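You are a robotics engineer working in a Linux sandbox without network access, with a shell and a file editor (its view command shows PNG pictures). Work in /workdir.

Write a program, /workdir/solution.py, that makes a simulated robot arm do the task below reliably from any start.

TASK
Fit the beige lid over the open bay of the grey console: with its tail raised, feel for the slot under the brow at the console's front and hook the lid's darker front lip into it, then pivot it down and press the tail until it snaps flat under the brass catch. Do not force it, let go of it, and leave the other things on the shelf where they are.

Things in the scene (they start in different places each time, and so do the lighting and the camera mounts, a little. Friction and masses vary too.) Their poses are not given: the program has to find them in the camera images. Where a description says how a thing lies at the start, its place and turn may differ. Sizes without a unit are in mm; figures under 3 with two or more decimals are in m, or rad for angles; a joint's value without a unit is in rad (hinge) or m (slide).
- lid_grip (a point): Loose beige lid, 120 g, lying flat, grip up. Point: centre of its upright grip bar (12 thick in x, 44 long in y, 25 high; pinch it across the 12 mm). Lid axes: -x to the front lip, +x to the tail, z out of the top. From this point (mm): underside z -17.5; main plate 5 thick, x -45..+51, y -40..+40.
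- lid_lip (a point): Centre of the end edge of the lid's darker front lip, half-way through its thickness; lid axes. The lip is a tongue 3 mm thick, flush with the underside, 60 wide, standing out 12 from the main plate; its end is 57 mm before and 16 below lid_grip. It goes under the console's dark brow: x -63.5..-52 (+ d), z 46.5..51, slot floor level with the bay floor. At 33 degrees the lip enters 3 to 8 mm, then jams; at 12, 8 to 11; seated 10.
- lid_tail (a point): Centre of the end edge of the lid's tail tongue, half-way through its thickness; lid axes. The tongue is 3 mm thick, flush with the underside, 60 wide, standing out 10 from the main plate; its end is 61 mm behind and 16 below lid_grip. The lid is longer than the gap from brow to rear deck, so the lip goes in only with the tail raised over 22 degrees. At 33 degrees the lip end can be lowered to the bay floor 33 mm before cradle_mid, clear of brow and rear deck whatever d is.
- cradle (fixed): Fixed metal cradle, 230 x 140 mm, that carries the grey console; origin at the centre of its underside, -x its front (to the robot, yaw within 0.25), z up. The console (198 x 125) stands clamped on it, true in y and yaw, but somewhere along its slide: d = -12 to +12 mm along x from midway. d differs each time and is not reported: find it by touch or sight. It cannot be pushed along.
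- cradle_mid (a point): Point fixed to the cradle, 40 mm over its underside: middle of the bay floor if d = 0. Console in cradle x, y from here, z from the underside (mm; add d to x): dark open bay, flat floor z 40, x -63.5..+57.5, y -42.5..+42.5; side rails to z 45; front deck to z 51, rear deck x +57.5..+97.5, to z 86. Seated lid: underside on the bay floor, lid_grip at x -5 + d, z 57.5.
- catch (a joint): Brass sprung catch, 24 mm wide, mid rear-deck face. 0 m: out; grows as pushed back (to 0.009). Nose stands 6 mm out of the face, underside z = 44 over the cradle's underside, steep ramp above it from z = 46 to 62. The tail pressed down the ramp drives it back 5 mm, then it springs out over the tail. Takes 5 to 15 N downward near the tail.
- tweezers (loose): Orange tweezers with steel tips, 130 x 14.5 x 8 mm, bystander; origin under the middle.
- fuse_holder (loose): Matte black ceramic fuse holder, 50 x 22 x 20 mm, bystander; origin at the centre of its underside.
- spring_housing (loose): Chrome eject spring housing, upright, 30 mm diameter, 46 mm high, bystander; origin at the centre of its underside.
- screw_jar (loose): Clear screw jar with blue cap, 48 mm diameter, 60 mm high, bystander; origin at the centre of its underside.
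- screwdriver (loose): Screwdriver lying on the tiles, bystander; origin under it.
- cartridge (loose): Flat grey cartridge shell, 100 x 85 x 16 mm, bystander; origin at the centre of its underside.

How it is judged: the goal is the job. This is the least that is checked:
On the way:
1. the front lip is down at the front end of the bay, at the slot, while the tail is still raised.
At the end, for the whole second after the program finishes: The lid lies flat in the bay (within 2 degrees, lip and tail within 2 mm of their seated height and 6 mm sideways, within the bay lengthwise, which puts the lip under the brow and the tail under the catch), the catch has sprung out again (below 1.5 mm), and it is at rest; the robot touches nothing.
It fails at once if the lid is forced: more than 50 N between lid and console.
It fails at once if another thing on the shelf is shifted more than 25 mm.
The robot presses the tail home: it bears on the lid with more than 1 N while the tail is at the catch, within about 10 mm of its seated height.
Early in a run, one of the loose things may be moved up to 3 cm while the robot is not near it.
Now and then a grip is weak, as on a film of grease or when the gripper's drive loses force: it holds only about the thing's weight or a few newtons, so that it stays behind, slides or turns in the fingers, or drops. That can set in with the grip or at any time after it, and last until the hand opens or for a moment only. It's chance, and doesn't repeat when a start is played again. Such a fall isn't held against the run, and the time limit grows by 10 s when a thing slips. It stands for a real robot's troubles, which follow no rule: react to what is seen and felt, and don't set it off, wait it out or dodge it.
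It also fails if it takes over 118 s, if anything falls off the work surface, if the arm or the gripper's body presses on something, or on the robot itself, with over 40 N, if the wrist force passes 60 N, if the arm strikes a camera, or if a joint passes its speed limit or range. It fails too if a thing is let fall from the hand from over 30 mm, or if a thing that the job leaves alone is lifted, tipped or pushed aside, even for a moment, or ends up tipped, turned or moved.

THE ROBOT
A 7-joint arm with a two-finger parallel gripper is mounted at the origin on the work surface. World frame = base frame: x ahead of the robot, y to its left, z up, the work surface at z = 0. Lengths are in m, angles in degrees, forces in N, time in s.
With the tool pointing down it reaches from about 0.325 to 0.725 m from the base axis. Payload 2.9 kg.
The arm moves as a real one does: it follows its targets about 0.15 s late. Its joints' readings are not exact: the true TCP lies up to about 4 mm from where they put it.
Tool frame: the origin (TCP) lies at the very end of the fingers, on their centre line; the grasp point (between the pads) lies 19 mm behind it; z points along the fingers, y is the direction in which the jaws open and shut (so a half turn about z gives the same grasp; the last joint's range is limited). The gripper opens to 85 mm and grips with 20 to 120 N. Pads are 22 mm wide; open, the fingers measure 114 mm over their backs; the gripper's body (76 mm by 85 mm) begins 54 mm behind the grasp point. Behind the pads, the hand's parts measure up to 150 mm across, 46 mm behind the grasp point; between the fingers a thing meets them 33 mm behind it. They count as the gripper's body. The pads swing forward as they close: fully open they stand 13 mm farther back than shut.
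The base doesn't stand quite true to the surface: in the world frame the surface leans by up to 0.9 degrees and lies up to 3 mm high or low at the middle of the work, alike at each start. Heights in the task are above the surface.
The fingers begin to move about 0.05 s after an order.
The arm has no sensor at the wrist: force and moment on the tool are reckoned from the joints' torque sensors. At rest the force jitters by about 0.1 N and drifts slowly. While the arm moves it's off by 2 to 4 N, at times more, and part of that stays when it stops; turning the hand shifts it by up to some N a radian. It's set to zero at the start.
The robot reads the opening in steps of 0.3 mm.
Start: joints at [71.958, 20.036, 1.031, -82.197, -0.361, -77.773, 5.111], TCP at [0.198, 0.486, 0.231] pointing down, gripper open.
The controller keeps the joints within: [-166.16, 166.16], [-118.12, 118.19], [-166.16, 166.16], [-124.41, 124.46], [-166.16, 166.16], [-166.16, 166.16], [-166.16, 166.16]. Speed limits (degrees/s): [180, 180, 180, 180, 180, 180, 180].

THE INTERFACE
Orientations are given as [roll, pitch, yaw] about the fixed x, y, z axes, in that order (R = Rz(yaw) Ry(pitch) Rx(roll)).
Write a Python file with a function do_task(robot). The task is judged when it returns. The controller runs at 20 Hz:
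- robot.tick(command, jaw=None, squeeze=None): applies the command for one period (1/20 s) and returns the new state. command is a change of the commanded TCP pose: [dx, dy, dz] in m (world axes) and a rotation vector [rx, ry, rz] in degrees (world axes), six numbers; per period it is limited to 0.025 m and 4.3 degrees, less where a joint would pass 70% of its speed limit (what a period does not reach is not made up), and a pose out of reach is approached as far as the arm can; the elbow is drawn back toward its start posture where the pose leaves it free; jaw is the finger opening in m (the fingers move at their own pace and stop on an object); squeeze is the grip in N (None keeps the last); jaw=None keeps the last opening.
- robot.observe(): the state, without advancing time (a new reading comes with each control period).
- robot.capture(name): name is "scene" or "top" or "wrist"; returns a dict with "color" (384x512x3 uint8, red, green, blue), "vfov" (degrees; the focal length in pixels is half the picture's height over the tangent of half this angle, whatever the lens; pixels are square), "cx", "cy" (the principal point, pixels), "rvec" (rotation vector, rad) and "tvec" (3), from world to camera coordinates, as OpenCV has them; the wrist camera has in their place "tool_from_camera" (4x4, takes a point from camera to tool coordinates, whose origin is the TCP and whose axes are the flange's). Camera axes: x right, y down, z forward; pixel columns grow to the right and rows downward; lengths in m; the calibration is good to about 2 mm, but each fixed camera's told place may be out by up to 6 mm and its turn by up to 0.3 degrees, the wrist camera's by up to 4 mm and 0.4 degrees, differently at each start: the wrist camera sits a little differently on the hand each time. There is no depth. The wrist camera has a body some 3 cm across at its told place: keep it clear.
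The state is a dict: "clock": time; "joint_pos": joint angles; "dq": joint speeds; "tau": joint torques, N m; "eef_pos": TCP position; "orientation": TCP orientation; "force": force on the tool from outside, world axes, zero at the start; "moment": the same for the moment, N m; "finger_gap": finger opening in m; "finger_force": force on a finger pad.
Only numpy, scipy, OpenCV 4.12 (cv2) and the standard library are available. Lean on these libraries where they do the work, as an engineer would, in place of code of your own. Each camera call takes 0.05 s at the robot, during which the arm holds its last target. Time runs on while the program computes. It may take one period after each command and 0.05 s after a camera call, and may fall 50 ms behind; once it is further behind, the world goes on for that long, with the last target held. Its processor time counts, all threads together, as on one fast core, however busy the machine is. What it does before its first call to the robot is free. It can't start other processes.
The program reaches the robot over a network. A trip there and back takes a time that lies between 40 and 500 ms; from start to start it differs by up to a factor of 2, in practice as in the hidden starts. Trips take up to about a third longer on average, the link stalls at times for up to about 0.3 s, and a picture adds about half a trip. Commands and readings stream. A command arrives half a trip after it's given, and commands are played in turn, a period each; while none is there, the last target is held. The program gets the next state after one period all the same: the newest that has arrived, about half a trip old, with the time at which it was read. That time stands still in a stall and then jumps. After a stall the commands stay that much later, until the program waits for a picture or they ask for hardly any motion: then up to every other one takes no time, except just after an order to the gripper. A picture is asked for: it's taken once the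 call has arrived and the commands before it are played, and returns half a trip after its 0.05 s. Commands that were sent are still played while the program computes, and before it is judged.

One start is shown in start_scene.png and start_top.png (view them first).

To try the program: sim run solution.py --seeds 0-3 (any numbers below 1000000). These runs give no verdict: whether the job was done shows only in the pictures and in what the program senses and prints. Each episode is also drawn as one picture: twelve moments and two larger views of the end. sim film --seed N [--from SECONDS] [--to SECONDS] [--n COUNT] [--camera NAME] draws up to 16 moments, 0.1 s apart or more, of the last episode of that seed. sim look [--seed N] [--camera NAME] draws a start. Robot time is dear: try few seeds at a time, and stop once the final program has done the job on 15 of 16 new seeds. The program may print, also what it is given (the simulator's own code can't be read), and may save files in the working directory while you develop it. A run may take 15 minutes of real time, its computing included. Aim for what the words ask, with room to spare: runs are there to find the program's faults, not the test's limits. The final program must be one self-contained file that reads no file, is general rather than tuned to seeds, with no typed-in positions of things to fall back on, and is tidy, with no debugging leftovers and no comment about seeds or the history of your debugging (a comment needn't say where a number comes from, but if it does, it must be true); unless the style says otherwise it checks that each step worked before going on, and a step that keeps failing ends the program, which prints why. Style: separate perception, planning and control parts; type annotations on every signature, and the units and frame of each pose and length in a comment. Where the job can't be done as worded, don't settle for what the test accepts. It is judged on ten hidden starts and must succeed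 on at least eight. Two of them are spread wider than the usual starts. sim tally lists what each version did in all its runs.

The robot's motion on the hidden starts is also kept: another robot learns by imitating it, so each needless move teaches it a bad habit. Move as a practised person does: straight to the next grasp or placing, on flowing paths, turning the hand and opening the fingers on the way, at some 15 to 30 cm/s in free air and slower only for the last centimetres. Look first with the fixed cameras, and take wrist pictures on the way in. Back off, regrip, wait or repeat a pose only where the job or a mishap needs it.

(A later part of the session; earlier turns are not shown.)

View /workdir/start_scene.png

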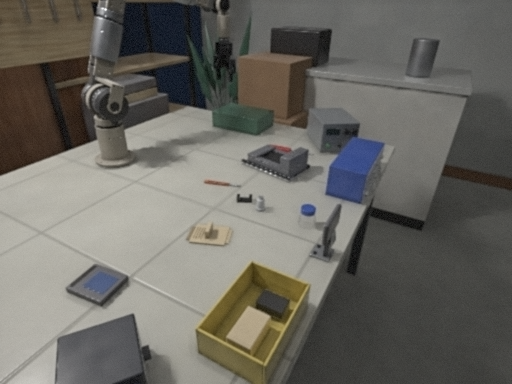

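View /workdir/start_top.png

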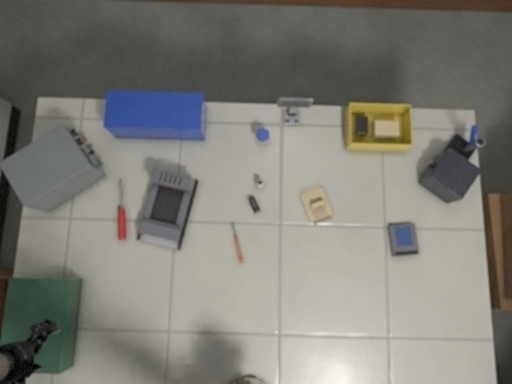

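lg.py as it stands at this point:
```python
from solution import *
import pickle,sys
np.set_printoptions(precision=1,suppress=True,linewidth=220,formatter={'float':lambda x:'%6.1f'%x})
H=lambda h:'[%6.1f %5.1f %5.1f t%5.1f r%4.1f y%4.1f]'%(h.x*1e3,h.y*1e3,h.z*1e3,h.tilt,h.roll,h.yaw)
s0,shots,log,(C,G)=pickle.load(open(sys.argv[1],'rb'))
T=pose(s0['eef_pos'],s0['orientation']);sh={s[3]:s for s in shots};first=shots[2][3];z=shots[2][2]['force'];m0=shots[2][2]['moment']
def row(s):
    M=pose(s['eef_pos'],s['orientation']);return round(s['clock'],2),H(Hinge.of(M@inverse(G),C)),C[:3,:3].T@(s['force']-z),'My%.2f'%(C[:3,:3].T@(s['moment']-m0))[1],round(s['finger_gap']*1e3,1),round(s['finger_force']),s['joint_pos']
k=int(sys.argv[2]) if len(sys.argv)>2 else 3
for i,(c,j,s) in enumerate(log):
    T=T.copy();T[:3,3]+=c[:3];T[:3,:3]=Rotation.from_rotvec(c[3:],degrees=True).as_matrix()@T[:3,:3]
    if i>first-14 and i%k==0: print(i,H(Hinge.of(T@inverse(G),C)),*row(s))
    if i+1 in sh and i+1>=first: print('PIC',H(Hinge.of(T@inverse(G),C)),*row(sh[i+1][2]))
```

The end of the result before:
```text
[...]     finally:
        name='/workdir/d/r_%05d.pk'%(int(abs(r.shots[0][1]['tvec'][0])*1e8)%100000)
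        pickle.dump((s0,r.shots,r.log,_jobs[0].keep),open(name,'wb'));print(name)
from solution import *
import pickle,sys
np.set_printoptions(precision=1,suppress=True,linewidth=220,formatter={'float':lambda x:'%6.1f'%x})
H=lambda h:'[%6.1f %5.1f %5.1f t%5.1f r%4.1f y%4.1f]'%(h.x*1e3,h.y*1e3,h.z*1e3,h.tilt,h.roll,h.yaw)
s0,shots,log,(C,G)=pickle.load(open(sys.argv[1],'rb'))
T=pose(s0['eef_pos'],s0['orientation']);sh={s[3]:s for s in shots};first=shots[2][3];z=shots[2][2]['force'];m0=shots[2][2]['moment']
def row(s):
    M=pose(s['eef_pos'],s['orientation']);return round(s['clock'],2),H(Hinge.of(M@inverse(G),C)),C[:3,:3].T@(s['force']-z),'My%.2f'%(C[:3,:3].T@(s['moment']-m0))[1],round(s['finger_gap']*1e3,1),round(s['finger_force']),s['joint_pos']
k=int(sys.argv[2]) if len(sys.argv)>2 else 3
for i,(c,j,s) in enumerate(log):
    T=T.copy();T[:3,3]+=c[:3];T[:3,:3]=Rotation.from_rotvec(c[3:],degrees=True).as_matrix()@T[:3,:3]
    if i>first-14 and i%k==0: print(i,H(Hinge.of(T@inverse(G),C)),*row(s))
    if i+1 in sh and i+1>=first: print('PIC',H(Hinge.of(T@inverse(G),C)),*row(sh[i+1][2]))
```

```bash
cd /workdir && sed -n 958,990p solution.py; python3 lg.py d/r_27869.pk 4 | cut -c1-140 | head -330
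```

```text
                print(failure)
            if self.is_home(self.let_go()):
                return
            if self.arm.state["clock"] > LAST_START:
                raise StepFailed("no time is left for another attempt")
        raise StepFailed(f"the lid is not home after {ATTEMPTS} attempts")


def do_task(robot: Any) -> None:
    try:
        LidFitter(robot).run()
        print("the lid is flat in the bay and the catch is out")
    except StepFailed as failure:
        print(f"giving up: {failure}")
248 [ -59.9 -14.3 151.5 t -1.5 r 0.5 y-0.4] 13.68 [ -59.8 -11.7 126.1 t 14.0 r-0.0 y-0.3] [  -0.4   -1.5    0.9] My0.15 42.1 0 [  19.1   18.
252 [ -59.8 -14.3 151.7 t -1.6 r 0.5 y-0.4] 13.88 [ -59.8 -13.9 142.0 t  5.3 r 0.2 y-0.4] [   0.6   -1.0    0.0] My0.17 42.1 0 [  16.0   23.
256 [ -59.8 -14.3 151.7 t -1.6 r 0.5 y-0.4] 14.07 [ -58.9 -18.5 150.6 t  0.4 r 0.3 y-0.7] [   0.6   -1.4   -0.2] My0.11 42.1 0 [  14.4   26.
PIC [ -59.8 -14.3 151.7 t -1.6 r 0.5 y-0.4] 14.88 [ -60.2 -14.2 151.8 t -1.5 r 0.4 y-0.2] [   0.0    0.0    0.0] My0.00 42.1 0 [  15.3   27.
260 [ -59.9 -14.3 151.5 t -1.6 r 0.5 y-0.4] 15.02 [ -60.2 -14.3 151.8 t -1.5 r 0.4 y-0.2] [  -0.2    0.4    0.2] My-0.02 42.1 0 [  15.3   27
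264 [ -60.8 -13.7 143.1 t -0.8 r 0.2 y 0.0] 15.22 [ -60.3 -14.3 151.8 t -1.5 r 0.4 y-0.2] [  -0.1    0.4   -0.0] My-0.02 42.1 0 [  15.3   27
268 [ -63.9 -11.7 112.7 t  2.2 r-1.1 y 1.6] 15.42 [ -60.3 -14.3 151.8 t -1.5 r 0.4 y-0.2] [  -0.1    0.0   -0.0] My-0.00 42.1 0 [  15.3   27
272 [ -65.5 -10.6  79.5 t  4.6 r-2.1 y 3.0] 15.62 [ -59.2 -16.4 151.7 t -1.3 r 0.3 y-0.4] [   0.4    0.0    0.2] My0.10 42.1 0 [  15.3   27.
276 [ -64.2 -11.2  58.4 t  5.0 r-2.3 y 3.3] 15.82 [ -59.6 -18.5 132.3 t  0.2 r-0.1 y-0.2] [   0.1   -0.9    0.8] My-0.03 42.1 0 [  16.3   27
280 [ -63.3 -11.8  48.4 t  5.0 r-2.3 y 3.3] 16.02 [ -64.7 -12.9  99.7 t  2.7 r-1.3 y 1.8] [  -1.9   -0.9    0.0] My0.11 42.1 0 [  19.1   27.
284 [ -62.9 -12.0  45.0 t  5.0 r-2.3 y 3.3] 16.21 [ -64.7 -10.2  75.4 t  4.7 r-1.9 y 2.9] [  -0.1   -1.2   -0.5] My0.21 42.1 0 [  20.9   28.
288 [ -62.9 -12.0  44.7 t  5.0 r-2.3 y 3.3] 16.42 [ -63.6 -11.7  56.5 t  5.1 r-2.2 y 3.2] [  -0.7   -1.0    0.5] My0.02 42.1 0 [  21.4   29.
292 [ -62.9 -12.0  44.7 t  5.0 r-2.3 y 3.3] 16.62 [ -63.2 -12.6  47.9 t  5.1 r-2.3 y 3.3] [  -0.6   -0.2    0.1] My0.06 42.1 0 [  21.7   30.
296 [ -62.9 -12.0  44.7 t  5.0 r-2.3 y 3.3] 16.81 [ -62.8 -13.5  45.6 t  5.2 r-2.5 y 3.5] [  -0.7   -0.4   -0.1] My0.12 42.1 0 [  22.0   30.
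300 [ -62.9 -12.0  44.7 t  5.0 r-2.3 y 3.3] 17.02 [ -63.4 -13.5  44.8 t  5.1 r-2.5 y 3.5] [  -0.2   -0.2    0.1] My0.12 13.8 0 [  22.2   30.
304 [ -62.9 -12.0  44.7 t  5.0 r-2.3 y 3.3] 17.21 [ -62.9 -13.3  44.6 t  5.3 r-2.4 y 3.5] [   0.2   -0.1    3.0] My-0.07 10.2 73 [  22.4   3
308 [ -62.9 -12.0  44.7 t  5.0 r-2.3 y 3.3] 17.41 [ -62.8 -13.2  44.5 t  5.3 r-2.4 y 3.5] [   1.3   -0.1    4.5] My-0.26 10.2 73 [  22.6   3
PIC [ -62.9 -12.0  44.7 t  5.0 r-2.3 y 3.3] 18.11 [ -62.9 -13.1  44.7 t  5.2 r-2.4 y 3.4] [   2.5   -0.2    1.1] My-0.54 10.2 72 [  23.1   3
312 [ -62.9 -12.1  44.7 t  5.7 r-2.3 y 3.3] 18.26 [ -62.9 -13.1  44.7 t  5.2 r-2.4 y 3.4] [   2.9   -0.2    0.9] My-0.61 10.2 72 [  23.1   3
316 [ -62.8 -12.8  44.7 t  9.9 r-2.3 y 3.3] 18.46 [ -63.0 -13.1  44.8 t  5.2 r-2.4 y 3.4] [   2.8   -0.1    0.8] My-0.63 10.2 72 [  23.1   3
320 [ -62.7 -13.1  44.7 t 14.9 r-2.4 y 3.4] 18.65 [ -63.0 -13.2  44.8 t  5.2 r-2.4 y 3.4] [   3.3    0.3   -0.3] My-0.72 10.2 72 [  23.2   3
324 [ -61.2 -13.1  44.6 t 20.3 r-2.4 y 3.3] 18.86 [ -62.5 -13.1  43.9 t  6.9 r-2.3 y 3.2] [   0.8   -0.7    8.7] My0.14 10.2 73 [  24.1   30
328 [ -56.9 -13.1  45.0 t 24.4 r-2.4 y 3.3] 19.05 [ -62.3 -13.5  43.5 t 11.1 r-2.3 y 3.0] [   1.7   -1.0    7.6] My0.14 10.2 73 [  26.3   28
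332 [ -51.4 -13.1  45.9 t 26.5 r-2.3 y 3.3] 19.26 [ -61.8 -13.7  43.2 t 16.4 r-2.2 y 2.5] [   0.9   -1.0    6.4] My0.29 10.2 73 [  29.7   26
336 [ -48.5 -10.7  52.7 t 27.4 r-1.7 y 2.6] 19.45 [ -61.1 -13.8  42.9 t 21.1 r-2.2 y 2.2] [   0.4   -1.8    5.4] My0.60 10.2 73 [  34.0   24
340 [ -47.6  -6.4  64.2 t 27.5 r-0.6 y 1.3] 19.66 [ -57.3 -13.0  43.6 t 24.5 r-2.2 y 2.2] [  -1.5   -1.3    3.4] My0.60 10.2 73 [  37.6   24
344 [ -46.9  -2.6  74.2 t 27.5 r 0.3 y 0.2] 19.85 [ -52.5 -11.2  46.2 t 26.5 r-2.2 y 2.9] [  -1.0   -0.8   -1.8] My0.49 10.2 72 [  39.8   24
348 [ -46.8  -1.9  76.1 t 27.4 r 0.5 y 0.0] 20.06 [ -51.2 -10.7  53.5 t 27.2 r-1.7 y 2.4] [  -1.2   -0.8   -0.6] My0.47 10.2 72 [  40.1   23
352 [ -46.8  -1.9  76.1 t 27.4 r 0.5 y 0.0] 20.26 [ -48.8  -7.7  66.7 t 27.5 r-0.6 y 1.0] [  -0.1   -0.8    0.1] My0.54 10.2 72 [  39.8   22
356 [ -46.8  -1.9  76.1 t 27.4 r 0.5 y 0.0] 20.46 [ -47.4  -3.7  74.7 t 27.6 r 0.2 y 0.3] [  -0.2   -0.8    0.1] My0.57 10.2 72 [  39.7   21
PIC [ -46.8  -1.9  76.1 t 27.4 r 0.5 y 0.0] 21.1 [ -46.9  -2.5  76.6 t 27.6 r 0.4 y 0.1] [  -0.5   -1.2    0.3] My0.48 10.2 72 [  39.9   21.
360 [ -46.7  -2.0  74.2 t 27.5 r 0.5 y-0.0] 21.31 [ -46.8  -2.6  76.7 t 27.6 r 0.4 y 0.1] [  -0.5   -1.2    0.4] My0.46 10.2 72 [  39.9   21
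364 [ -46.0  -2.4  64.0 t 27.6 r 0.3 y-0.1] 21.5 [ -46.8  -2.6  76.8 t 27.6 r 0.4 y 0.1] [  -0.3   -1.3    0.5] My0.45 10.2 72 [  39.9   21.
368 [ -45.4  -2.7  52.3 t 27.7 r 0.2 y-0.1] 21.71 [ -46.9  -2.7  76.9 t 27.6 r 0.4 y 0.1] [  -0.3   -1.0    0.4] My0.48 10.2 72 [  40.0   21
372 [ -45.3  -2.8  46.1 t 27.7 r 0.2 y-0.1] 21.9 [ -45.4  -2.5  73.7 t 27.8 r 0.3 y 0.1] [  -0.7   -0.5    0.6] My0.43 10.2 72 [  40.2   22.
376 [ -45.3  -2.8  44.0 t 27.7 r 0.2 y-0.1] 22.11 [ -44.2  -2.5  61.3 t 27.9 r 0.2 y 0.1] [  -1.4   -1.0   -0.6] My0.45 10.2 72 [  40.8   23
380 [ -45.9  -2.8  43.6 t 27.7 r 0.2 y-0.1] 22.31 [ -45.1  -3.3  50.8 t 27.8 r 0.0 y 0.1] [  -1.1   -0.5   -0.3] My0.42 10.2 72 [  41.1   24
384 [ -47.1  -2.7  42.9 t 27.7 r 0.2 y-0.1] 22.51 [ -45.4  -3.4  45.8 t 27.8 r 0.0 y-0.0] [  -0.7   -0.9    0.0] My0.42 10.2 72 [  41.3   25
388 [ -48.3  -2.6  42.2 t 27.7 r 0.2 y-0.1] 22.71 [ -45.6  -3.6  44.3 t 27.8 r 0.0 y 0.0] [  -0.7   -0.9    0.1] My0.44 10.2 72 [  41.5   25
392 [ -48.3  -2.5  41.5 t 27.7 r 0.2 y-0.1] 22.91 [ -46.6  -3.6  43.6 t 27.8 r 0.0 y 0.0] [  -0.5   -0.6   -0.2] My0.49 10.2 72 [  41.8   25
396 [ -48.3  -2.4  40.8 t 27.7 r 0.2 y-0.1] 23.11 [ -47.2  -3.4  43.2 t 27.9 r 0.0 y 0.0] [   0.1   -0.6    1.4] My0.37 10.2 72 [  42.2   25
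400 [ -49.1  -2.4  43.7 t 27.7 r 0.2 y-0.1] 23.3 [ -47.4  -3.4  43.0 t 27.9 r 0.1 y-0.0] [   0.5   -0.2    4.7] My0.22 10.2 73 [  42.4   25.
404 [ -52.3  -2.3  43.7 t 27.7 r 0.2 y-0.1] 23.5 [ -47.2  -3.4  42.7 t 28.0 r 0.1 y-0.0] [   0.5   -0.5    9.3] My0.05 10.2 73 [  42.6   26.
408 [ -55.5  -2.2  43.7 t 27.7 r 0.2 y-0.1] 23.7 [ -46.9  -3.4  42.4 t 28.1 r 0.1 y-0.0] [  -0.7   -0.2   13.3] My0.08 10.2 74 [  42.7   26.
412 [ -58.7  -2.1  43.7 t 27.7 r 0.2 y-0.1] 23.91 [ -47.3  -3.4  42.9 t 28.2 r 0.1 y 0.0] [   1.0   -0.2    6.9] My-0.06 10.2 73 [  43.1   2
416 [ -60.6  -2.0  43.9 t 27.7 r 0.2 y-0.1] 24.1 [ -49.8  -3.9  42.9 t 28.1 r 0.0 y-0.0] [   1.9   -0.5    8.3] My-0.27 10.2 73 [  43.6   26
420 [ -61.2  -1.9  44.2 t 27.7 r 0.2 y-0.1] 24.31 [ -53.7  -4.3  42.8 t 28.0 r-0.0 y-0.0] [   1.9   -0.4    8.4] My-0.25 10.2 73 [  44.2   2
424 [ -61.8  -1.7  44.5 t 27.7 r 0.2 y-0.1] 24.51 [ -56.6  -4.6  42.9 t 28.0 r-0.1 y-0.1] [   1.8   -0.6    8.0] My-0.18 10.2 73 [  44.8   2
428 [ -62.4  -1.4  44.8 t 27.7 r 0.2 y-0.1] 24.7 [ -58.0  -4.6  42.9 t 28.0 r-0.1 y-0.1] [   1.8   -0.1    7.1] My-0.09 10.2 73 [  45.1   25
432 [ -63.0  -1.2  45.0 t 27.7 r 0.2 y-0.1] 24.9 [ -58.6  -4.7  43.0 t 28.0 r-0.1 y-0.1] [   3.1   -0.1    4.9] My-0.18 10.2 73 [  45.2   25
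436 [ -62.8  -1.0  45.0 t 27.7 r 0.2 y-0.1] 25.11 [ -59.3  -4.7  43.5 t 28.0 r-0.0 y-0.2] [   7.1   -0.5   -2.0] My-0.71 10.2 71 [  45.4   2
440 [ -60.1  -1.0  45.0 t 27.7 r 0.2 y-0.1] 25.31 [ -59.6  -4.7  43.8 t 28.1 r-0.0 y-0.2] [  10.0   -1.2   -5.2] My-1.19 10.2 71 [  45.6   2
444 [ -60.1  -1.0  45.0 t 27.7 r 0.2 y-0.1] 25.5 [ -59.9  -4.7  44.0 t 28.1 r-0.0 y-0.2] [  12.8   -1.3   -7.6] My-1.47 10.2 71 [  45.8   25
PIC [ -60.1  -1.0  45.0 t 27.7 r 0.2 y-0.1] 26.3 [ -59.8  -4.7  44.0 t 28.1 r 0.1 y-0.2] [  11.5   -1.1   -8.9] My-1.11 10.2 71 [  45.7   25
448 [ -60.1  -1.3  44.8 t 27.6 r 0.0 y-0.1] 26.35 [ -59.8  -4.7  44.0 t 28.1 r 0.1 y-0.2] [  11.2   -0.9   -8.9] My-1.10 10.2 71 [  45.7   2
452 [ -60.1  -2.3  44.0 t 26.3 r-0.4 y-0.1] 26.54 [ -59.8  -4.7  44.0 t 28.1 r 0.1 y-0.2] [  11.5   -1.1   -8.9] My-1.11 10.2 71 [  45.7   2
456 [ -61.1  -3.1  43.4 t 23.6 r-0.8 y-0.1] 26.75 [ -59.9  -4.7  44.0 t 28.1 r 0.1 y-0.2] [  11.3   -1.1   -8.6] My-1.10 10.2 71 [  45.7   2
460 [ -62.4  -2.9  43.4 t 20.6 r-0.8 y-0.1] 26.94 [ -60.0  -4.9  44.2 t 27.7 r-0.1 y-0.2] [  10.4    1.7  -10.6] My-1.00 10.2 71 [  45.7   2
464 [ -64.1  -2.7  43.4 t 17.6 r-0.8 y-0.1] 27.15 [ -60.1  -4.9  43.9 t 25.9 r-0.6 y-0.1] [   8.9    0.4   -6.3] My-1.05 10.2 71 [  44.3   2
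468 [ -64.4  -2.5  43.4 t 14.9 r-0.8 y-0.1] 27.35 [ -60.7  -5.1  43.8 t 23.2 r-0.8 y-0.1] [   7.8    0.8   -4.8] My-0.99 10.2 71 [  41.5   2
472 [ -64.4  -2.3  43.4 t 12.4 r-0.8 y-0.1] 27.54 [ -61.9  -5.4  43.7 t 20.4 r-0.8 y-0.2] [   8.1    0.6   -4.4] My-0.98 10.2 71 [  38.8   2
476 [ -64.4  -2.1  43.4 t 10.1 r-0.8 y-0.1] 27.74 [ -62.9  -5.4  43.7 t 17.5 r-0.9 y-0.1] [   7.1    0.8   -4.0] My-0.95 10.2 72 [  36.2   2
480 [ -64.4  -1.8  43.4 t  8.0 r-0.8 y-0.1] 27.95 [ -63.4  -5.4  43.8 t 14.7 r-0.9 y 0.0] [   6.0    0.6   -2.0] My-0.61 10.2 72 [  34.0   2
484 [ -64.4  -1.6  43.4 t  6.0 r-0.8 y-0.1] 28.15 [ -63.8  -5.4  43.8 t 12.2 r-1.0 y 0.3] [   4.8    0.4    0.3] My-0.42 10.2 72 [  32.2   2
488 [ -64.3  -1.3  43.2 t  4.3 r-0.8 y-0.1] 28.35 [ -64.1  -5.3  44.0 t  9.8 r-1.1 y 0.4] [   4.5   -0.8    2.3] My-0.49 10.2 72 [  30.7   3
492 [ -64.3  -1.1  42.9 t  2.7 r-0.8 y-0.1] 28.54 [ -64.3  -5.1  44.0 t  7.7 r-1.1 y 0.3] [   3.6   -0.6    4.9] My-0.16 10.2 73 [  29.3   3
496 [ -64.3  -0.9  42.6 t  1.1 r-0.8 y-0.1] 28.75 [ -64.4  -5.1  44.2 t  5.7 r-1.1 y 0.3] [   2.1   -0.6    7.6] My-0.17 10.2 73 [  28.1   3
500 [ -64.3  -0.9  42.3 t -0.5 r-0.8 y-0.1] 28.95 [ -64.4  -5.1  44.4 t  4.0 r-1.3 y 0.5] [   0.9   -0.2   10.3] My0.00 10.2 74 [  27.2   33
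504 [ -64.3  -0.9  42.0 t -1.7 r-0.8 y-0.1] 29.15 [ -64.5  -5.0  44.6 t  2.4 r-1.4 y 0.4] [   0.7   -0.5   12.1] My0.10 10.2 74 [  26.3   34
508 [ -64.3  -0.9  42.0 t -1.7 r-0.8 y-0.1] 29.34 [ -64.6  -4.9  44.7 t  0.8 r-1.4 y 0.4] [   0.6   -0.4   13.9] My0.01 10.2 74 [  25.5   34
512 [ -64.4  -1.0  42.1 t -1.7 r-0.9 y-0.1] 29.55 [ -64.9  -4.7  45.6 t -0.9 r-1.5 y 0.2] [  -3.8   -1.3   21.8] My0.19 10.2 75 [  24.6   35
516 [ -64.7  -4.3  46.1 t -0.6 r-1.4 y 0.2] 29.75 [ -65.1  -4.6  46.2 t -1.5 r-1.5 y 0.1] [  -5.2   -1.2   22.8] My0.07 10.2 76 [  24.3   36
520 [ -64.8  -4.8  46.7 t -0.4 r-1.5 y 0.2] 29.95 [ -65.1  -4.6  46.2 t -1.6 r-1.5 y 0.1] [  -4.7   -0.8   23.0] My-0.04 10.2 76 [  24.3   3
524 [ -64.8  -4.8  46.7 t -0.4 r-1.5 y 0.2] 30.15 [ -65.0  -4.7  46.2 t -1.5 r-1.6 y 0.1] [  -4.2   -1.0   21.0] My0.03 10.2 75 [  24.3   36
528 [ -64.8  -4.8  47.6 t -0.4 r-1.5 y 0.2] 30.34 [ -64.9  -4.8  45.7 t -0.8 r-1.7 y 0.2] [  -1.0   -0.8   11.4] My-0.26 10.2 74 [  24.2   3
532 [ -64.7  -4.6  55.1 t -0.4 r-1.4 y 0.2] 30.55 [ -68.7  -3.7  43.6 t -1.2 r-1.5 y 0.4] [  -0.9   -0.6    0.2] My0.04 31.3 0 [  24.3   35.
536 [ -64.5  -5.3  75.8 t -0.7 r-1.0 y 0.2] 30.75 [ -67.1  -3.2  45.3 t -0.7 r-1.5 y 0.6] [  -0.7   -0.9   -0.0] My-0.01 42.1 0 [  24.4   35
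540 [ -64.0  -7.5 100.8 t -1.2 r-0.2 y 0.1] 30.95 [ -65.3  -4.5  48.6 t -0.3 r-1.5 y 0.5] [  -1.2   -0.9   -0.1] My-0.08 42.1 0 [  24.1   34
544 [ -63.7  -9.2 114.5 t -1.5 r 0.4 y 0.1] 31.14 [ -68.0  -6.2  58.8 t -0.7 r-1.5 y 0.3] [  -1.2   -0.8   -0.7] My0.05 42.1 0 [  23.8   34.
548 [ -63.6  -9.5 116.7 t -1.6 r 0.5 y 0.1] 31.35 [ -64.9  -8.4  83.9 t -0.8 r-1.0 y 0.4] [   0.6    0.1   -0.2] My0.14 42.1 0 [  22.8   32.
552 [ -63.6  -9.5 116.7 t -1.6 r 0.5 y 0.1] 31.55 [ -64.1  -9.9 105.6 t -1.2 r-0.2 y 0.3] [  -1.2   -0.3    0.6] My-0.10 42.1 0 [  21.7   31
556 [ -63.6  -9.5 116.7 t -1.6 r 0.5 y 0.1] 31.75 [ -64.0 -10.6 115.0 t -1.4 r 0.3 y 0.2] [  -1.0   -0.9   -0.4] My0.00 42.1 0 [  21.1   30.
PIC [ -63.6  -9.5 116.7 t -1.6 r 0.5 y 0.1] 32.46 [ -64.0  -9.6 116.9 t -1.5 r 0.5 y 0.2] [  -1.4   -0.9   -0.2] My-0.08 42.1 0 [  20.7   30
560 [ -63.9  -8.8 114.7 t -1.3 r 0.4 y 0.1] 32.6 [ -63.9  -9.6 116.9 t -1.5 r 0.5 y 0.2] [  -1.4   -1.2   -0.3] My-0.08 42.1 0 [  20.7   30.
564 [ -65.5  -3.7  96.8 t  1.2 r-0.8 y 0.4] 32.81 [ -63.8 -10.1 116.9 t -1.5 r 0.5 y 0.2] [  -1.2   -1.2   -0.2] My-0.06 42.1 0 [  20.7   30
568 [ -66.0  -0.0  69.8 t  3.3 r-1.8 y 0.7] 33.01 [ -63.7 -10.3 117.0 t -1.5 r 0.4 y 0.2] [  -1.3   -0.9   -0.5] My-0.04 42.1 0 [  20.7   30
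572 [ -65.0  -0.5  53.6 t  3.5 r-1.9 y 0.7] 33.2 [ -61.3 -11.7 111.0 t -0.2 r 0.1 y-0.2] [  -0.8   -1.1   -0.6] My0.04 42.1 0 [  21.0   30.2
576 [ -64.6  -0.9  46.6 t  3.5 r-1.9 y 0.7] 33.41 [ -64.3  -3.2  88.8 t  2.3 r-1.2 y 0.5] [  -0.5   -0.6   -0.6] My0.09 42.1 0 [  23.8   30.
580 [ -64.4  -1.0  45.0 t  3.5 r-1.9 y 0.7] 33.6 [ -63.9   1.3  70.4 t  3.8 r-1.6 y 0.9] [  -0.2   -0.1    0.5] My0.09 42.1 0 [  25.2   30.6
584 [ -64.4  -1.0  44.9 t  3.5 r-1.9 y 0.7] 33.81 [ -64.2  -0.8  54.0 t  3.8 r-1.8 y 0.9] [   0.1   -0.4   -0.1] My0.09 42.1 0 [  25.3   31.
588 [ -64.4  -1.0  44.9 t  3.5 r-1.9 y 0.7] 34.01 [ -64.5  -1.5  47.1 t  3.7 r-1.9 y 0.9] [  -1.0   -0.4    0.3] My-0.01 42.1 0 [  25.3   32
592 [ -64.4  -1.0  44.9 t  3.5 r-1.9 y 0.7] 34.21 [ -64.6  -1.8  45.4 t  3.6 r-2.0 y 0.9] [  -0.5   -0.6    0.6] My0.02 28.6 0 [  25.3   32.
596 [ -64.4  -1.0  44.9 t  3.5 r-1.9 y 0.7] 34.4 [ -64.5  -1.7  45.2 t  3.6 r-2.0 y 0.7] [  -0.3   -0.5    1.0] My-0.03 10.2 73 [  25.3   32
600 [ -64.4  -1.0  44.9 t  3.5 r-1.9 y 0.7] 34.6 [ -64.5  -1.7  45.2 t  3.6 r-2.0 y 0.7] [  -0.3   -0.4    0.6] My-0.04 10.2 73 [  25.3   32
PIC [ -64.4  -1.0  44.9 t  3.5 r-1.9 y 0.7] 35.4 [ -64.5  -1.7  45.2 t  3.7 r-2.0 y 0.8] [  -0.1    0.3    1.8] My-0.01 10.2 73 [  25.3   32
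604 [ -64.4  -1.0  44.9 t  3.5 r-1.9 y 0.7] 35.46 [ -64.6  -1.7  45.2 t  3.7 r-2.0 y 0.8] [  -0.4    0.6    1.8] My-0.01 10.2 73 [  25.3   3
608 [ -64.1  -1.2  45.0 t  6.0 r-1.9 y 0.7] 35.66 [ -64.5  -1.7  45.2 t  3.7 r-2.0 y 0.8] [  -0.4    0.7    1.9] My-0.01 10.2 73 [  25.3   3
612 [ -63.3  -1.6  45.1 t 11.0 r-2.0 y 0.7] 35.85 [ -64.5  -1.8  45.2 t  3.7 r-2.0 y 0.8] [  -0.1    0.3    1.7] My-0.01 10.2 73 [  25.3   3
616 [ -62.9  -1.7  45.1 t 16.0 r-2.0 y 0.7] 36.04 [ -64.2  -1.9  44.1 t  4.0 r-2.1 y 1.0] [   0.5    1.5   15.6] My0.36 10.2 75 [  25.5   32
620 [ -61.1  -1.7  45.1 t 21.4 r-2.0 y 0.7] 36.26 [ -63.9  -2.1  43.4 t  7.5 r-2.2 y 1.0] [  -0.4   -0.1   15.6] My0.73 10.2 75 [  27.3   30
624 [ -56.5  -1.7  45.5 t 25.1 r-2.1 y 0.7] 36.46 [ -63.4  -2.3  43.1 t 12.3 r-2.3 y 1.0] [  -0.4   -0.7   12.9] My0.69 10.2 75 [  30.2   28
628 [ -51.1  -1.7  46.8 t 27.1 r-2.0 y 0.7] 36.66 [ -62.6  -2.7  42.8 t 17.5 r-2.3 y 0.9] [  -0.6   -1.7   11.8] My0.82 10.2 75 [  34.1   26
632 [ -48.7  -0.8  55.2 t 27.8 r-1.2 y 0.6] 36.86 [ -61.3  -3.0  42.4 t 22.3 r-2.4 y 0.9] [  -4.4   -1.4   11.5] My1.38 10.2 75 [  39.0   25
636 [ -47.9   0.5  67.1 t 27.8 r-0.1 y 0.4] 37.06 [ -56.3  -2.6  44.2 t 25.4 r-2.4 y 1.0] [  -1.1    0.3    1.7] My0.62 10.2 73 [  42.4   25
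640 [ -47.4   1.4  75.6 t 27.8 r 0.7 y 0.2] 37.24 [ -52.5  -2.5  46.5 t 27.0 r-2.2 y 1.0] [  -0.1   -0.6   -2.4] My0.44 10.2 72 [  44.0   25
644 [ -47.3   1.4  76.3 t 27.8 r 0.8 y 0.2] 37.46 [ -50.6  -4.6  56.3 t 27.6 r-1.6 y 1.3] [  -0.8   -0.8   -0.7] My0.54 10.2 73 [  43.1   24
648 [ -47.3   1.4  76.3 t 27.8 r 0.8 y 0.2] 37.66 [ -49.2  -2.1  68.9 t 27.8 r-0.2 y 0.7] [  -0.5   -0.7   -1.2] My0.63 10.2 73 [  41.3   22
PIC [ -47.3   1.4  76.3 t 27.8 r 0.8 y 0.2] 38.47 [ -47.5   1.2  76.7 t 27.9 r 0.7 y 0.4] [  -0.5   -0.1   -1.1] My0.59 10.2 73 [  40.6   21
652 [ -47.3   1.4  76.3 t 27.8 r 0.8 y 0.2] 38.52 [ -47.5   1.1  76.7 t 27.9 r 0.7 y 0.4] [  -0.6   -0.0   -1.1] My0.59 10.2 73 [  40.6   21
656 [ -47.0   1.4  72.8 t 27.8 r 0.7 y 0.2] 38.72 [ -47.5   0.9  76.8 t 28.0 r 0.7 y 0.4] [  -0.8    0.1   -1.1] My0.60 10.2 73 [  40.6   21
660 [ -46.1   1.4  60.9 t 27.9 r 0.5 y 0.1] 38.91 [ -47.5   0.8  76.9 t 28.0 r 0.6 y 0.4] [  -0.7    0.1   -1.2] My0.60 10.2 73 [  40.6   21
664 [ -45.5   1.4  50.5 t 28.0 r 0.4 y 0.0] 39.11 [ -47.5   0.7  77.0 t 28.0 r 0.7 y 0.3] [  -0.4   -0.1   -1.4] My0.62 10.2 73 [  40.7   21
668 [ -45.4   1.4  45.4 t 28.0 r 0.4 y 0.0] 39.32 [ -44.9   1.4  71.6 t 28.2 r 0.6 y 0.3] [  -1.0    0.1   -1.2] My0.61 10.2 73 [  41.1   22
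672 [ -45.4   1.4  44.1 t 28.0 r 0.4 y 0.0] 39.52 [ -44.6   1.3  58.5 t 28.2 r 0.4 y 0.2] [  -1.0   -0.1   -0.8] My0.53 10.2 73 [  41.6   24
676 [ -46.0   1.4  43.7 t 28.0 r 0.4 y 0.0] 39.71 [ -45.2   0.9  49.5 t 28.1 r 0.3 y 0.2] [  -1.7    0.1   -1.0] My0.45 10.2 73 [  41.9   25
680 [ -47.2   1.5  43.0 t 28.0 r 0.4 y 0.0] 39.91 [ -45.5   0.7  45.4 t 28.1 r 0.3 y 0.1] [  -0.7    0.1   -0.9] My0.52 10.2 73 [  42.1   25
684 [ -48.4   1.5  42.3 t 28.0 r 0.4 y 0.0] 40.12 [ -45.8   0.5  44.3 t 28.1 r 0.3 y 0.2] [  -0.7   -0.3   -0.6] My0.51 10.2 73 [  42.3   25
688 [ -48.5   1.6  41.6 t 28.0 r 0.4 y 0.0] 40.31 [ -46.5   0.7  43.8 t 28.1 r 0.3 y 0.1] [  -0.8   -0.2   -0.3] My0.51 10.2 73 [  42.6   25
692 [ -49.2   1.7  44.3 t 28.0 r 0.4 y 0.0] 40.52 [ -47.0   0.8  43.6 t 28.2 r 0.3 y 0.1] [   0.2   -0.5    2.5] My0.25 10.2 73 [  42.9   25
696 [ -52.4   1.8  44.3 t 28.0 r 0.4 y 0.0] 40.72 [ -47.1   0.8  43.4 t 28.3 r 0.3 y 0.1] [   0.6   -0.8    6.4] My-0.06 10.2 73 [  43.1   2
700 [ -55.6   1.8  44.3 t 28.0 r 0.4 y 0.0] 40.92 [ -46.9   0.9  43.1 t 28.4 r 0.4 y 0.1] [   0.3   -0.6   10.1] My-0.06 10.2 74 [  43.3   2
704 [ -58.8   1.9  44.3 t 28.0 r 0.4 y 0.0] 41.12 [ -47.3   0.8  43.4 t 28.5 r 0.4 y 0.1] [   1.4   -0.8    6.2] My-0.09 10.2 73 [  43.6   2
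708 [ -60.7   2.0  44.5 t 28.0 r 0.4 y 0.0] 41.32 [ -50.3   0.4  43.3 t 28.4 r 0.4 y-0.2] [   2.1   -1.1    8.5] My-0.28 10.2 74 [  44.2   2
712 [ -61.3   2.1  44.8 t 28.0 r 0.4 y 0.0] 41.51 [ -53.8   0.1  43.3 t 28.3 r 0.4 y-0.3] [   2.1   -1.0    8.5] My-0.31 10.2 74 [  44.8   2
716 [ -61.9   2.3  45.1 t 28.0 r 0.4 y 0.0] 41.72 [ -56.9  -0.3  43.3 t 28.3 r 0.4 y-0.4] [   2.1   -1.1    9.0] My-0.35 10.2 74 [  45.4   2
720 [ -62.5   2.5  45.4 t 28.0 r 0.4 y 0.0] 41.91 [ -58.3  -0.4  43.4 t 28.3 r 0.4 y-0.4] [   1.7   -1.2    7.8] My-0.27 10.2 74 [  45.7   2
724 [ -63.1   2.7  45.7 t 28.0 r 0.4 y 0.0] 42.12 [ -58.9  -0.4  43.5 t 28.3 r 0.4 y-0.5] [   2.8   -0.8    6.1] My-0.37 10.2 73 [  45.9   2
728 [ -63.0   2.9  45.8 t 28.0 r 0.4 y 0.0] 42.32 [ -59.5  -0.4  43.9 t 28.3 r 0.4 y-0.4] [   7.2   -1.6   -0.6] My-0.92 10.2 72 [  46.0   2
732 [ -60.3   2.9  45.8 t 28.0 r 0.4 y 0.0] 42.51 [ -59.8  -0.4  44.2 t 28.3 r 0.4 y-0.3] [  10.2   -2.1   -3.8] My-1.27 10.2 72 [  46.2   2
736 [ -60.3   2.9  45.8 t 28.0 r 0.4 y 0.0] 42.71 [ -60.1  -0.4  44.4 t 28.4 r 0.4 y-0.3] [  12.3   -2.3   -6.5] My-1.59 10.2 71 [  46.4   2
PIC [ -60.3   2.9  45.8 t 28.0 r 0.4 y 0.0] 43.51 [ -60.0  -0.3  44.5 t 28.3 r 0.5 y-0.3] [  11.3   -2.1   -7.6] My-1.29 10.2 71 [  46.4   2
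740 [ -60.2   2.5  45.6 t 27.9 r 0.4 y 0.0] 43.57 [ -60.1  -0.3  44.5 t 28.3 r 0.5 y-0.3] [  11.4   -1.7   -7.6] My-1.29 10.2 71 [  46.4   2
744 [ -60.3   1.1  44.5 t 26.6 r 0.2 y 0.0] 43.76 [ -60.0  -0.3  44.5 t 28.3 r 0.5 y-0.3] [  11.3   -1.9   -7.3] My-1.30 10.2 71 [  46.4   2
748 [ -61.3   0.1  43.8 t 23.8 r 0.0 y-0.0] 43.96 [ -60.1  -0.4  44.5 t 28.3 r 0.4 y-0.3] [  11.4   -2.0   -7.4] My-1.28 10.2 71 [  46.4   2
752 [ -62.6   0.1  43.8 t 20.8 r 0.0 y-0.0] 44.17 [ -60.1  -0.4  44.6 t 27.9 r 0.4 y-0.5] [  10.0    0.3   -8.9] My-1.11 10.2 71 [  45.9   2
756 [ -64.4   0.2  43.8 t 17.9 r 0.0 y-0.0] 44.36 [ -60.3  -0.6  44.3 t 26.3 r 0.3 y-0.4] [   8.7    1.0   -5.3] My-1.00 10.2 72 [  44.1   2
760 [ -64.5   0.3  43.8 t 15.2 r 0.0 y-0.0] 44.57 [ -61.2  -1.0  44.1 t 23.5 r 0.2 y-0.4] [   7.7    1.1   -2.1] My-0.96 10.2 72 [  41.1   2
764 [ -64.5   0.4  43.8 t 12.7 r 0.0 y-0.0] 44.76 [ -62.4  -1.3  44.0 t 20.7 r 0.1 y-0.4] [   7.3   -0.3   -1.7] My-0.98 10.2 72 [  38.3   2
768 [ -64.5   0.6  43.8 t 10.4 r 0.0 y-0.0] 44.97 [ -63.2  -1.4  44.1 t 17.7 r-0.1 y 0.1] [   7.5    0.1   -1.7] My-0.94 10.2 72 [  35.7   2
772 [ -64.5   0.7  43.8 t  8.3 r 0.0 y-0.0] 45.17 [ -63.6  -1.3  44.2 t 15.1 r-0.1 y 0.2] [   6.4   -0.1    0.4] My-0.80 10.2 73 [  33.7   2
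776 [ -64.5   0.9  43.8 t  6.4 r-0.0 y-0.0] 45.37 [ -63.9  -1.0  44.0 t 12.6 r-0.1 y 0.2] [   5.2   -0.3    0.5] My-0.74 10.2 73 [  31.9   2
780 [ -64.5   1.0  43.5 t  4.6 r-0.0 y-0.0] 45.57 [ -64.1  -0.9  44.0 t 10.3 r-0.1 y 0.1] [   4.6    0.0    1.2] My-0.66 10.2 73 [  30.4   2
784 [ -64.5   1.1  43.2 t  3.0 r-0.0 y-0.0] 45.77 [ -64.3  -0.8  43.9 t  8.3 r-0.1 y 0.1] [   5.3   -0.8    1.4] My-0.54 10.2 73 [  29.1   3
788 [ -64.5   1.2  42.9 t  1.4 r-0.0 y-0.0] 45.97 [ -64.5  -0.7  43.8 t  6.3 r-0.1 y 0.1] [   4.8   -1.4    1.6] My-0.64 10.2 73 [  27.9   3
792 [ -64.5   1.3  42.6 t -0.2 r-0.0 y-0.0] 46.17 [ -64.5  -0.7  43.8 t  4.4 r-0.1 y 0.1] [   3.2   -1.5    4.0] My-0.61 10.2 73 [  26.8   3
796 [ -64.5   1.3  42.4 t -1.4 r-0.0 y-0.0] 46.37 [ -64.6  -0.7  43.7 t  2.7 r-0.1 y 0.1] [   2.7   -1.4    6.3] My-0.31 10.2 74 [  25.8   3
800 [ -64.5   1.4  42.4 t -1.4 r-0.0 y-0.0] 46.57 [ -64.6  -0.7  43.5 t  1.1 r-0.1 y 0.1] [   2.4   -0.7    6.8] My-0.24 10.2 74 [  24.9   3
804 [ -64.5   1.5  42.3 t -1.4 r-0.0 y-0.0] 46.77 [ -64.7  -0.8  43.6 t -0.5 r-0.1 y 0.1] [   0.0   -0.2   12.3] My-0.10 10.2 75 [  24.1   3
808 [ -64.5   1.6  42.1 t -1.4 r-0.0 y-0.0] 46.96 [ -64.9  -0.8  44.2 t -1.2 r-0.0 y 0.1] [  -2.1   -1.8   14.8] My-0.14 10.2 75 [  23.6   3
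812 [ -64.5   1.7  41.8 t -1.4 r-0.0 y-0.0] 47.16 [ -65.0  -0.7  44.2 t -1.3 r 0.1 y 0.1] [  -2.5   -1.8   17.0] My-0.19 10.2 75 [  23.4   3
816 [ -64.7  -0.2  43.9 t -0.3 r 0.1 y 0.1] 47.36 [ -65.0  -0.8  44.3 t -1.4 r 0.1 y 0.1] [  -2.4   -2.0   19.6] My-0.22 10.2 76 [  23.3   3
820 [ -64.7  -0.7  44.4 t  0.0 r 0.1 y 0.1] 47.57 [ -65.0  -0.8  44.3 t -1.4 r 0.1 y 0.1] [  -2.5   -2.2   21.4] My-0.26 10.2 76 [  23.1   3
824 [ -64.7  -0.7  44.4 t  0.0 r 0.1 y 0.1] 47.77 [ -65.0  -0.8  44.2 t -1.4 r 0.0 y 0.1] [  -3.4   -1.8   21.2] My-0.02 10.2 76 [  23.1   3
828 [ -64.7  -0.7  45.3 t  0.0 r 0.1 y 0.1] 47.97 [ -64.7  -0.8  43.4 t -0.5 r 0.2 y 0.1] [   0.7   -0.9   12.5] My-0.17 10.2 75 [  23.1   3
832 [ -64.7  -0.8  52.8 t -0.0 r 0.1 y 0.1] 48.16 [ -68.2  -1.8  41.5 t -0.7 r 0.0 y 0.0] [  -0.4   -1.3    0.8] My-0.10 29.9 0 [  23.2   35
836 [ -64.5  -2.4  73.7 t -0.4 r 0.2 y 0.1] 48.37 [ -66.4  -1.3  43.0 t -0.2 r-0.0 y 0.2] [   0.2   -1.8    0.5] My0.00 42.1 0 [  23.2   34.
840 [ -64.0  -6.0  99.5 t -1.0 r 0.4 y 0.1] 48.57 [ -65.2  -0.0  46.3 t  0.1 r 0.0 y 0.3] [   0.0   -1.8   -0.0] My0.00 42.1 0 [  23.2   34.
844 [ -63.6  -8.7 114.1 t -1.5 r 0.5 y 0.1] 48.76 [ -68.8   0.0  56.5 t -0.4 r-0.0 y 0.4] [  -0.6   -1.5   -1.1] My0.12 42.1 0 [  23.1   33.
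848 [ -63.5  -9.3 116.7 t -1.6 r 0.5 y 0.1] 48.97 [ -65.9  -4.0  81.7 t -0.6 r 0.1 y 0.3] [  -0.6   -0.7    0.0] My-0.03 42.1 0 [  22.3   32
852 [ -63.5  -9.3 116.7 t -1.6 r 0.5 y 0.1] 49.17 [ -64.7  -8.3 104.3 t -1.1 r 0.2 y 0.3] [  -0.7   -0.7   -0.5] My0.07 42.1 0 [  21.5   31.
856 [ -63.5  -9.3 116.7 t -1.6 r 0.5 y 0.1] 49.36 [ -63.9 -10.6 114.6 t -1.4 r 0.2 y 0.3] [  -1.5   -1.1   -0.3] My0.01 42.1 0 [  21.0   30.
PIC [ -63.5  -9.3 116.7 t -1.6 r 0.5 y 0.1] 50.07 [ -63.8  -9.9 116.9 t -1.5 r 0.5 y 0.2] [  -1.5   -1.2   -1.5] My0.17 42.1 0 [  20.6   30.
```

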